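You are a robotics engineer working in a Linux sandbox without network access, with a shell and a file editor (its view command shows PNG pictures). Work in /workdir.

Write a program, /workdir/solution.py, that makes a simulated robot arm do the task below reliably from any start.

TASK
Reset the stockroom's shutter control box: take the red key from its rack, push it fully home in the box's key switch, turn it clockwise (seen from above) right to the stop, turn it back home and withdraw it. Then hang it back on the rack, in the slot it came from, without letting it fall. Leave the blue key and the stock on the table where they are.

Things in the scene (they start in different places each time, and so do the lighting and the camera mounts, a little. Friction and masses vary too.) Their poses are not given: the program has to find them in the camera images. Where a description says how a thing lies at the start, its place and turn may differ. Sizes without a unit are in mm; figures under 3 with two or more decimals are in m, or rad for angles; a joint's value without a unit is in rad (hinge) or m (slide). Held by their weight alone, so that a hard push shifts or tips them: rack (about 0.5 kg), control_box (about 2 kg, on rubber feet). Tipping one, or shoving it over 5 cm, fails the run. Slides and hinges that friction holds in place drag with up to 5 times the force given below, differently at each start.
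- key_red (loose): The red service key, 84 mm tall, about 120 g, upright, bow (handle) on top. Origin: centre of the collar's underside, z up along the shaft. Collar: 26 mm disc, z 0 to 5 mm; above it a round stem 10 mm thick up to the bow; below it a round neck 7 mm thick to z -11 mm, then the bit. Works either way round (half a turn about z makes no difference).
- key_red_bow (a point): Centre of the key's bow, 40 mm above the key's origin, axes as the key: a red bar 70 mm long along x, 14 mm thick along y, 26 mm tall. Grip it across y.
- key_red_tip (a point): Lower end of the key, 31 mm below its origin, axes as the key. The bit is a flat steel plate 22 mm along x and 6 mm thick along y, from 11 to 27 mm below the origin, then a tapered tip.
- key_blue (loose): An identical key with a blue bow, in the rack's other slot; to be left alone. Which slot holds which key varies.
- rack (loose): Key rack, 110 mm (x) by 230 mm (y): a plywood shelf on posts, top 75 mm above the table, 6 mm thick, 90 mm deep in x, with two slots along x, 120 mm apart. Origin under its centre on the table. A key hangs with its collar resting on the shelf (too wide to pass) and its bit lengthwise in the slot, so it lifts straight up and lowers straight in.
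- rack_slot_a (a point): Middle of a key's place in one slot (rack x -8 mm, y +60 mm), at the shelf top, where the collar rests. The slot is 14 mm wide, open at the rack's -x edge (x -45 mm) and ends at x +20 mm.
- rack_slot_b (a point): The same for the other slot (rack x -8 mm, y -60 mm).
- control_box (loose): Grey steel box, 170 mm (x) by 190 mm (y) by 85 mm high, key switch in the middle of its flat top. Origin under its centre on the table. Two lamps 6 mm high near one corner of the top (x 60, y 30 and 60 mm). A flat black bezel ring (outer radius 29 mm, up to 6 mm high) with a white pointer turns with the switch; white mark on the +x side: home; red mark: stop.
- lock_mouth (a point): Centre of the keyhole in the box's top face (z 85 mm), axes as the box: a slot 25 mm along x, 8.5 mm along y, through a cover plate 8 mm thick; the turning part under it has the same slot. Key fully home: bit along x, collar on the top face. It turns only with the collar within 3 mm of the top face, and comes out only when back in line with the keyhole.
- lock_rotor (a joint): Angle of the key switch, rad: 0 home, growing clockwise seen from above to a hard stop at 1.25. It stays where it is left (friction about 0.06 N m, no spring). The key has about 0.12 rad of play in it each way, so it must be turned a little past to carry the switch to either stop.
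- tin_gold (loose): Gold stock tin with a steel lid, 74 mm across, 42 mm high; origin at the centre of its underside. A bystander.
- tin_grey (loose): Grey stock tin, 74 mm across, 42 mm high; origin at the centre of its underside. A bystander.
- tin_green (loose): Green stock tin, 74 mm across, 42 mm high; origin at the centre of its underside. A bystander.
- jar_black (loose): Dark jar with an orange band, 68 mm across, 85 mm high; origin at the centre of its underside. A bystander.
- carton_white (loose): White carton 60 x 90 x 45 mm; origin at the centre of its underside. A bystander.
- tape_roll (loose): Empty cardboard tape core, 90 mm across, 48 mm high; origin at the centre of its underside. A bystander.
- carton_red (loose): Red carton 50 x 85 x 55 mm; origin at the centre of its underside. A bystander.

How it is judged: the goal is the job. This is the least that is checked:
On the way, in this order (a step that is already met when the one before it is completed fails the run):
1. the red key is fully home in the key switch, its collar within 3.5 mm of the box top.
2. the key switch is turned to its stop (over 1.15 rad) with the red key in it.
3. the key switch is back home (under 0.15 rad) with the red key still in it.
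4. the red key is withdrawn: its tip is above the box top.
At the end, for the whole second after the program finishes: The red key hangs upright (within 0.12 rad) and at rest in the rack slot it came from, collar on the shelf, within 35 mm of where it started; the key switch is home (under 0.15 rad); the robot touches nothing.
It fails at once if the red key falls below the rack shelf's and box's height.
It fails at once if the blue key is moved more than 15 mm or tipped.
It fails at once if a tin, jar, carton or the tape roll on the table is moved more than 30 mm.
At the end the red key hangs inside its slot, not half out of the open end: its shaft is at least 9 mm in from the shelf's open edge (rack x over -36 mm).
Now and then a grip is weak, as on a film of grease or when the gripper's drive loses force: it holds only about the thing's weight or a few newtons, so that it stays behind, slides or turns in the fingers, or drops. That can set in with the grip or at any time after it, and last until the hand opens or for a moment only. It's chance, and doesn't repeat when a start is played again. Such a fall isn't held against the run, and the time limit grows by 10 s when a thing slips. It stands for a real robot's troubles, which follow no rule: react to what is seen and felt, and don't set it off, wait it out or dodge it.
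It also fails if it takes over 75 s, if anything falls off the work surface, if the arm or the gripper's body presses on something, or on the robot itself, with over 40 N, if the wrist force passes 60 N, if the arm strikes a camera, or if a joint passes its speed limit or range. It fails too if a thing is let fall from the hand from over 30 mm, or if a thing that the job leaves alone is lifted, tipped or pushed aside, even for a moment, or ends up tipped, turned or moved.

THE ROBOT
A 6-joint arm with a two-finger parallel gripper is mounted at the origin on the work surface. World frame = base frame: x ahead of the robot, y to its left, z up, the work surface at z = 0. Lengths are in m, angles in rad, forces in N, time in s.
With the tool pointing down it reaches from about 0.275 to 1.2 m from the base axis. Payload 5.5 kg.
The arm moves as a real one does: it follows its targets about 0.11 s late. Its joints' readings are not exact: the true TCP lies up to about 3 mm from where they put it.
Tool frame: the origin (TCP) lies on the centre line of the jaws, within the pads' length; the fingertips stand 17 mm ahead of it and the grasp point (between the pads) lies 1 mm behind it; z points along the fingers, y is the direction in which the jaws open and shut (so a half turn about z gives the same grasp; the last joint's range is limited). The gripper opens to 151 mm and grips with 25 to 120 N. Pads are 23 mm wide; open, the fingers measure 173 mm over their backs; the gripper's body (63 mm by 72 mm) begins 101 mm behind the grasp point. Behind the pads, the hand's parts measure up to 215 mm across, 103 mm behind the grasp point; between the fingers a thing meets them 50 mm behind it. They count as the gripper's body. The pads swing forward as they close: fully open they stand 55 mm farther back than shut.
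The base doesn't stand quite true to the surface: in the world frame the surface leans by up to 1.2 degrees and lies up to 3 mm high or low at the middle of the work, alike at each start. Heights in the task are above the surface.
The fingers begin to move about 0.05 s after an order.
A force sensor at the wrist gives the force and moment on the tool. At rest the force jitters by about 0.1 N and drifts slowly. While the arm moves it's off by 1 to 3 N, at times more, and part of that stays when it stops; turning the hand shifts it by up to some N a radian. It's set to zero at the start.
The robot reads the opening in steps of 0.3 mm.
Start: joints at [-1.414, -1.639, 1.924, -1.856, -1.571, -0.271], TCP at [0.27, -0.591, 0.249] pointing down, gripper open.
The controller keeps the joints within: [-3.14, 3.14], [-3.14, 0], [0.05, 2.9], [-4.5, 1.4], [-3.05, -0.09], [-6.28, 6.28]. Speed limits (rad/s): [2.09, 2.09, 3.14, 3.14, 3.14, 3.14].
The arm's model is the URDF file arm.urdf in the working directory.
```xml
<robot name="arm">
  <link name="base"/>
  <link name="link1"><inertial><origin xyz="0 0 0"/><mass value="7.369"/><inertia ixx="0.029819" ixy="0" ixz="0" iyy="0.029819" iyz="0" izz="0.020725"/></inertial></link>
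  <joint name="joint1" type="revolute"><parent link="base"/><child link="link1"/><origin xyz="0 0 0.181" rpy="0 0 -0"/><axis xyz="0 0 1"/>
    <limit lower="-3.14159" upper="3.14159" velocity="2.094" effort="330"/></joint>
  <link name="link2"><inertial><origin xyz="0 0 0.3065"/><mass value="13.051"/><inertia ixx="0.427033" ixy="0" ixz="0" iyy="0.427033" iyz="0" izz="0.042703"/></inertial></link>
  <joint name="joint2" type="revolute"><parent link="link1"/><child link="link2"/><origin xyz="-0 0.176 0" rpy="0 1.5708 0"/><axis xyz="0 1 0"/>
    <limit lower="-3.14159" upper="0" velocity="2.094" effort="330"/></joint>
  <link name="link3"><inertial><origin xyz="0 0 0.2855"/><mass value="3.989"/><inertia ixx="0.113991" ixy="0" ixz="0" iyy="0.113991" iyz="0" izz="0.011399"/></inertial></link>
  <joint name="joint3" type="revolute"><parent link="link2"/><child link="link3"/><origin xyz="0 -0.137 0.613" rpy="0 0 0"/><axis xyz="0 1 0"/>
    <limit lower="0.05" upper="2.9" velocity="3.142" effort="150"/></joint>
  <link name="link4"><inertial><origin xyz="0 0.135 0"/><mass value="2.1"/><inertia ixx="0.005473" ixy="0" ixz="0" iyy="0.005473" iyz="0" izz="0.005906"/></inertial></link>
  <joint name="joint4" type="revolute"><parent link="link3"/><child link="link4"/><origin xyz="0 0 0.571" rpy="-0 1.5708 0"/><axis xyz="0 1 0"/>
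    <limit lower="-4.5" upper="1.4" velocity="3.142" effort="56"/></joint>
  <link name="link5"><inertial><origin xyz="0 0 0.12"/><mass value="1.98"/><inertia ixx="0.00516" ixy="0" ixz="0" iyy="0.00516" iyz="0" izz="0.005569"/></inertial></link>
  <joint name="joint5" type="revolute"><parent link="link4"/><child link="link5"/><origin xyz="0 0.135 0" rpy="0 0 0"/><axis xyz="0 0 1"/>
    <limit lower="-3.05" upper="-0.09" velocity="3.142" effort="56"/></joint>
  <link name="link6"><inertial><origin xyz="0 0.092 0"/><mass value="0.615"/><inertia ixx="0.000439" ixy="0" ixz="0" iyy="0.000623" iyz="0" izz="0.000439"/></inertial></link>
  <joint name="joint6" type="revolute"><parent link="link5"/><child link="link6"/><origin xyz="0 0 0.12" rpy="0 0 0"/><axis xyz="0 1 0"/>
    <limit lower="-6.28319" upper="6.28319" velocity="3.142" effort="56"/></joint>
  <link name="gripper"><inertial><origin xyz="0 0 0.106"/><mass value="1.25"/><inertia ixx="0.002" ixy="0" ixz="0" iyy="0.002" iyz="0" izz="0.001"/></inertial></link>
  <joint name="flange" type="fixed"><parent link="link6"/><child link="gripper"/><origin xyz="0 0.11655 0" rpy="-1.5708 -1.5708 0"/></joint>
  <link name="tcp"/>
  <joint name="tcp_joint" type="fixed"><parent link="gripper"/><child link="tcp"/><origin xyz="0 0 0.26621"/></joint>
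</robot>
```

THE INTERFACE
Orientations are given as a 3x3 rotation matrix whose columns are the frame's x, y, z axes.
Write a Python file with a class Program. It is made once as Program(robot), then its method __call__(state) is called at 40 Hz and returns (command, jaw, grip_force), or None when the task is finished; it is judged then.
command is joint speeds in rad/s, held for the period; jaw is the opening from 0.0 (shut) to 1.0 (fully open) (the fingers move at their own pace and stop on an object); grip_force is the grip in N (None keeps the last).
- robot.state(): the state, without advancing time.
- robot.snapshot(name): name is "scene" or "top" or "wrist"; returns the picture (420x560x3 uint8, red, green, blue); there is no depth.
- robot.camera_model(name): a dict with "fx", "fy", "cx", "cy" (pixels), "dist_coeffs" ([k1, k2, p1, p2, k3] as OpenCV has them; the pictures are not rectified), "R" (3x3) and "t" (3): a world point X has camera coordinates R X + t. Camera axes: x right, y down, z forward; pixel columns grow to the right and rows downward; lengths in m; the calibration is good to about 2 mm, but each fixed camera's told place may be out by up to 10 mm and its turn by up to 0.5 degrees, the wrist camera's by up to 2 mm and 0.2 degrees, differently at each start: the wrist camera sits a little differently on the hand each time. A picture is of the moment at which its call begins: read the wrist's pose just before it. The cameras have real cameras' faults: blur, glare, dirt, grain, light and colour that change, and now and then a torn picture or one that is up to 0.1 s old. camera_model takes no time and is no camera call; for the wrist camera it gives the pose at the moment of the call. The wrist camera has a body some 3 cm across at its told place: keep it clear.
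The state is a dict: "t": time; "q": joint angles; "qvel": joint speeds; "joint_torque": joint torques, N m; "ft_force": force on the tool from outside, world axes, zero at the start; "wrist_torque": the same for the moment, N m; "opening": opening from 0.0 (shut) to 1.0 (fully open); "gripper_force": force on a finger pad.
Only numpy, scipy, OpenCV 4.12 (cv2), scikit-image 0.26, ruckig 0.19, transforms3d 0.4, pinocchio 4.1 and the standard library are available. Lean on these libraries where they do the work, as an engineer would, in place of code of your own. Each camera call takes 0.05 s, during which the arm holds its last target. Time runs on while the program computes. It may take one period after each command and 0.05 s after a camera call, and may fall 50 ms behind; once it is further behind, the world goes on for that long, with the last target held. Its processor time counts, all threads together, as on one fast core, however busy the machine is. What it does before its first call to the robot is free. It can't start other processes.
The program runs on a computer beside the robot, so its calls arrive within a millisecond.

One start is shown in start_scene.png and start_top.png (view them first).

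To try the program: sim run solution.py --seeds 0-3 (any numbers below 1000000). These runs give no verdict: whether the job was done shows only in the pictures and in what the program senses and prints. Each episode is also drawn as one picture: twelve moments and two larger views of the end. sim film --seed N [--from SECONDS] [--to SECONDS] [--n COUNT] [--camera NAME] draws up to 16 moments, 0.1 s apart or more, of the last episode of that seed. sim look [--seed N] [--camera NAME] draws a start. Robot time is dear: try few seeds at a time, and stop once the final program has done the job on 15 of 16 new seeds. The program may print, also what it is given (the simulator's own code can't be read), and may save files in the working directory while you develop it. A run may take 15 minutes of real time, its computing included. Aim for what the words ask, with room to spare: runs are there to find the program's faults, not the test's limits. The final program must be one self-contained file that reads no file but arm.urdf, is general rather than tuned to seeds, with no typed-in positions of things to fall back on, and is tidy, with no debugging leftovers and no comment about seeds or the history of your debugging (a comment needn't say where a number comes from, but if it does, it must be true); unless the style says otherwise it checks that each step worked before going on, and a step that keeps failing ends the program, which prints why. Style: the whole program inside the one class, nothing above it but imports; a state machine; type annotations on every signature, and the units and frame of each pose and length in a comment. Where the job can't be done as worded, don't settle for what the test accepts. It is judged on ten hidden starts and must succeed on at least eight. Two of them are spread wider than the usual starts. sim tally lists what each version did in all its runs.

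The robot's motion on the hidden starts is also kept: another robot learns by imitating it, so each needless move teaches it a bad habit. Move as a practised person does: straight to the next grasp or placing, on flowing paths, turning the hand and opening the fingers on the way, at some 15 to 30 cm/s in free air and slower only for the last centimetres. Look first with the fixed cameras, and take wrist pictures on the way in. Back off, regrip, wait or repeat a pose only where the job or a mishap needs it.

View /workdir/start_scene.png

View /workdir/start_top.png

```bash
cd /workdir; ls -la; sim --help; sim run --help; sim look --help; sim film --help; nproc; python -V
```

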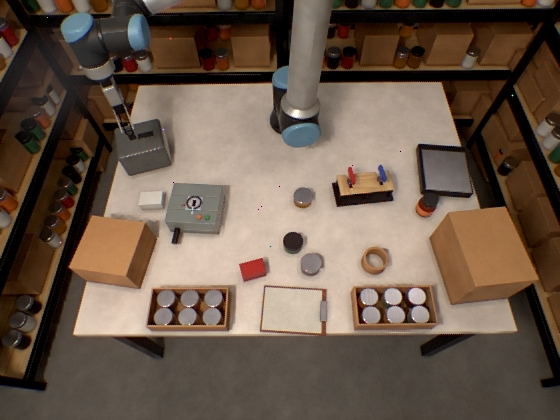

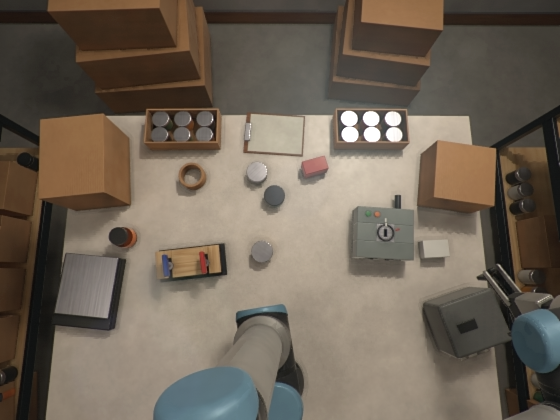

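```text
total 592
drwxr-xr-x  3 agent agent   4096 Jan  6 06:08 .
drwxr-xr-x 23 root  root    4096 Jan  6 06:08 ..
-rw-r--r--  1 agent agent   2863 Jan  1  1970 arm.urdf
drwxr-xr-x  2 agent agent   4096 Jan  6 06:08 pics
-rw-r--r--  1 agent agent 339244 Jan  1  1970 start_scene.png
-rw-r--r--  1 agent agent 247922 Jan  1  1970 start_top.png
usage: sim [-h] {run,look,film,tally} ...

positional arguments:
  {run,look,film,tally}

options:
  -h, --help            show this help message and exit
usage: sim run [-h] [--seeds SEEDS] [--film] program

positional arguments:
  program

options:
  -h, --help     show this help message and exit
  --seeds SEEDS
  --film
usage: sim look [-h] [--seed SEED] [--camera CAMERA]

options:
  -h, --help       show this help message and exit
  --seed SEED
  --camera CAMERA
usage: sim film [-h] [--seed SEED] [--from START] [--to STOP] [--n N]
                [--camera CAMERA]

options:
  -h, --help       show this help message and exit
  --seed SEED
  --from START
  --to STOP
  --n N
  --camera CAMERA
4
Python 3.13.15
```

```bash
cd /workdir; ls pics; for s in 0 1 2 3; do sim look --seed $s; done; sim look --seed 0 --camera wrist; ls pics; sim tally
```

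```text
picture: /workdir/pics/look_1.png
picture: /workdir/pics/look_2.png
picture: /workdir/pics/look_3.png
picture: /workdir/pics/look_4.png
picture: /workdir/pics/look_5.png
look_1.png
look_2.png
look_3.png
look_4.png
look_5.png
no runs yet
```

View /workdir/pics/look_1.png

View /workdir/pics/look_2.png

View /workdir/pics/look_5.png

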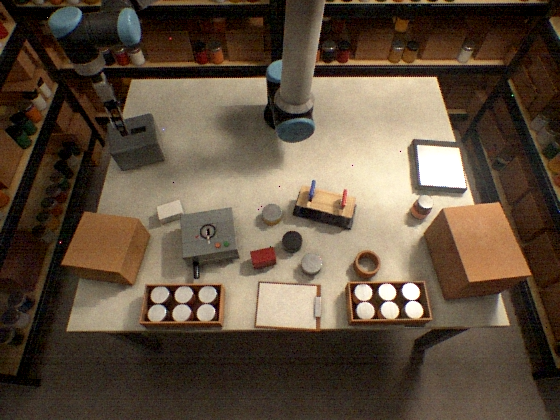

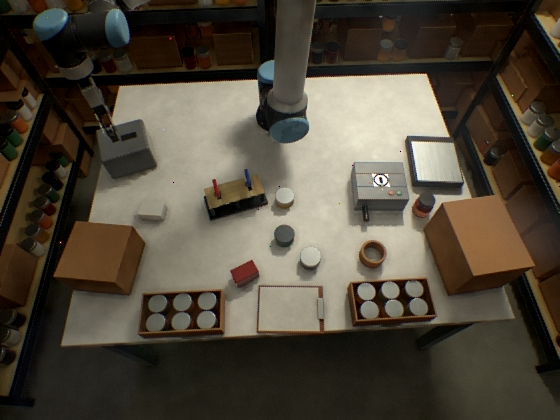

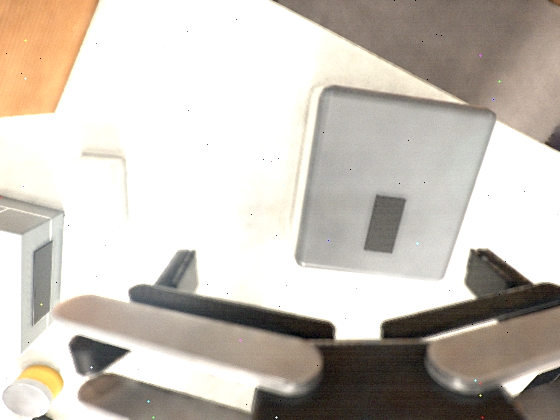

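```bash
cd /workdir; mkdir -p dev data; cat > dev/probe.py <<'E'
import numpy as np, pickle, time, os
class Program:
    def __init__(self, robot):
        self.r=robot
    def __call__(self, s):
        d={'state':s}
        for n in ('scene','top','wrist'):
            d[n+'_m']=self.r.camera_model(n)
            d[n]=[self.r.snapshot(n) for _ in range(2)]
        k=len([f for f in os.listdir('/workdir/data') if f.startswith('p')])
        pickle.dump(d,open('/workdir/data/p%d_%d.pkl'%(k,os.getpid()),'wb'))
        print(s); print({n:d[n+'_m'] for n in ('scene','top','wrist')})
        return None
E
time sim run dev/probe.py --seeds 0-1; ls data pics
```

```text
seed 0: ran (1.6 s)
  peaks (forces smoothed over 0.04 s; joint_speed as a share of its limit): {'wrist_N': 0.03, 'joint_speed': 0.0}
  printed:
    {'t': 0.0, 'q': array([-1.41400661, -1.63870337,  1.92421245, -1.8562976 , -1.57079985,
           -0.27101704]), 'qvel': array([ 1.87758746e-05, -4.87751195e-04, -4.68154276e-04, -4.74527371e-04,
           -7.26508023e-04,  1.53230381e-04]), 'joint_torque': array([ 3.98732392e-01, -4.10845344e+01, -4.71079025e+01, -4.50841418e+00,
            1.00403379e-02,  1.66369568e-03]), 'ft_force': array([0., 0., 0.]), 'wrist_torque': array([-4.28792930e-05, -6.03325352e-04,  3.64957780e-04]), 'gripper_force': 0.0, 'opening': 1.0001458885941645}
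    {'scene': {'fx': 378.0991666666667, 'fy': 377.6208333333334, 'cx': 283.57166666666666, 'cy': 209.75083333333333, 'dist_coeffs': array([-0.0562 ,  0.06441,  0.0006 ,  0.00081, -0.02084]), 'R': array([[ 1.75355208e-02,  9.99846232e-01, -1.32469112e-04],
           [ 8.71670996e-01, -1.53524557e-02, -4.89850973e-01],
           [-4.89777684e-01,  8.47432246e-03, -8.71806175e-01]]), 't': array([-0.00277108, -0.41686804,  1.72546584])}, 'top': {'fx': 343.7175, 'fy': 343.1925, 'cx': 281.565, 'cy': 212.78125, 'dist_coeffs': array([-0.05363,  0.0599 ,  0.00045,  0.00134, -0.0205 ]), 'R': array([[-0.01012521, -0.99990622,  0.00922142],
           [-0.98339995,  0.00828641, -0.18126192],
           [ 0.1811685 , -0.01090366, -0.98339162]]), 't': array([-0.02094448,  0.55900041,  1.13720307])}, 'wrist': {'fx': 338.93125000000003, 'fy': 338.4675, 'cx': 288.03125, 'cy': 212.69375, 'dist_coeffs': array([-0.05678,  0.06827, -0.00022,  0.00083, -0.02181]), 'R': array([[-9.10470044e-01, -4.13574110e-01, -8.68764358e-04],
           [-3.89534081e-01,  8.56837154e-01,  3.37776986e-01],
           [-1.38951427e-01,  3.07874241e-01, -9.41225772e-01]]), 't': array([0.0250352 , 0.54432145, 0.67823565])}}
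seed 1: ran (1.65 s, 0.05 s of it while the program computed)
  peaks (forces smoothed over 0.04 s; joint_speed as a share of its limit): {'wrist_N': 0.03, 'joint_speed': 0.0}
  printed:
    {'t': 0.0, 'q': array([-1.41399866, -1.63869608,  1.92420136, -1.85630552, -1.5707976 ,
           -0.27099601]), 'qvel': array([-0.00042294, -0.00017638, -0.00037394, -0.00023527,  0.00050264,
            0.00071057]), 'joint_torque': array([ 3.99607865e-01, -4.10898283e+01, -4.71059044e+01, -4.50781463e+00,
            1.45015509e-02,  3.80836385e-03]), 'ft_force': array([0., 0., 0.]), 'wrist_torque': array([0.00699288, 0.00466165, 0.002635  ]), 'gripper_force': 0.0, 'opening': 1.0001458885941645}
    {'scene': {'fx': 378.0991666666667, 'fy': 377.6208333333334, 'cx': 283.57166666666666, 'cy': 209.75083333333333, 'dist_coeffs': array([-0.0562 ,  0.06441,  0.0006 ,  0.00081, -0.02084]), 'R': array([[ 5.88855502e-02,  9.98264740e-01, -2.70553887e-05],
           [ 8.65886685e-01, -5.10903323e-02, -4.97624383e-01],
           [-4.96762257e-01,  2.92794587e-02, -8.67392629e-01]]), 't': array([-0.03263262, -0.42623446,  1.69486899])}, 'top': {'fx': 343.7175, 'fy': 343.1925, 'cx': 281.565, 'cy': 212.78125, 'dist_coeffs': array([-0.05363,  0.0599 ,  0.00045,  0.00134, -0.0205 ]), 'R': array([[-1.96858677e-02, -9.99806046e-01,  5.81295051e-04],
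           [-9.81644949e-01,  1.92179611e-02, -1.89746843e-01],
           [ 1.89698870e-01, -4.30595660e-03, -9.81832877e-01]]), 't': array([0.00464814, 0.55004282, 1.15428007])}, 'wrist': {'fx': 338.93125000000003, 'fy': 338.4675, 'cx': 288.03125, 'cy': 212.69375, 'dist_coeffs': array([-0.05678,  0.06827, -0.00022,  0.00083, -0.02181]), 'R': array([[-9.10470044e-01, -4.13574110e-01, -8.68764358e-04],
           [-3.89534081e-01,  8.56837154e-01,  3.37776986e-01],
           [-1.38951427e-01,  3.07874241e-01, -9.41225772e-01]]), 't': array([0.02503657, 0.54432185, 0.67823465])}}
2 run
data:
p0_1230.pkl
p1_1231.pkl

pics:
look_1.png
look_2.png
look_3.png
look_4.png
look_5.png

real	0m6.905s
user	0m0.040s
sys	0m0.008s
```

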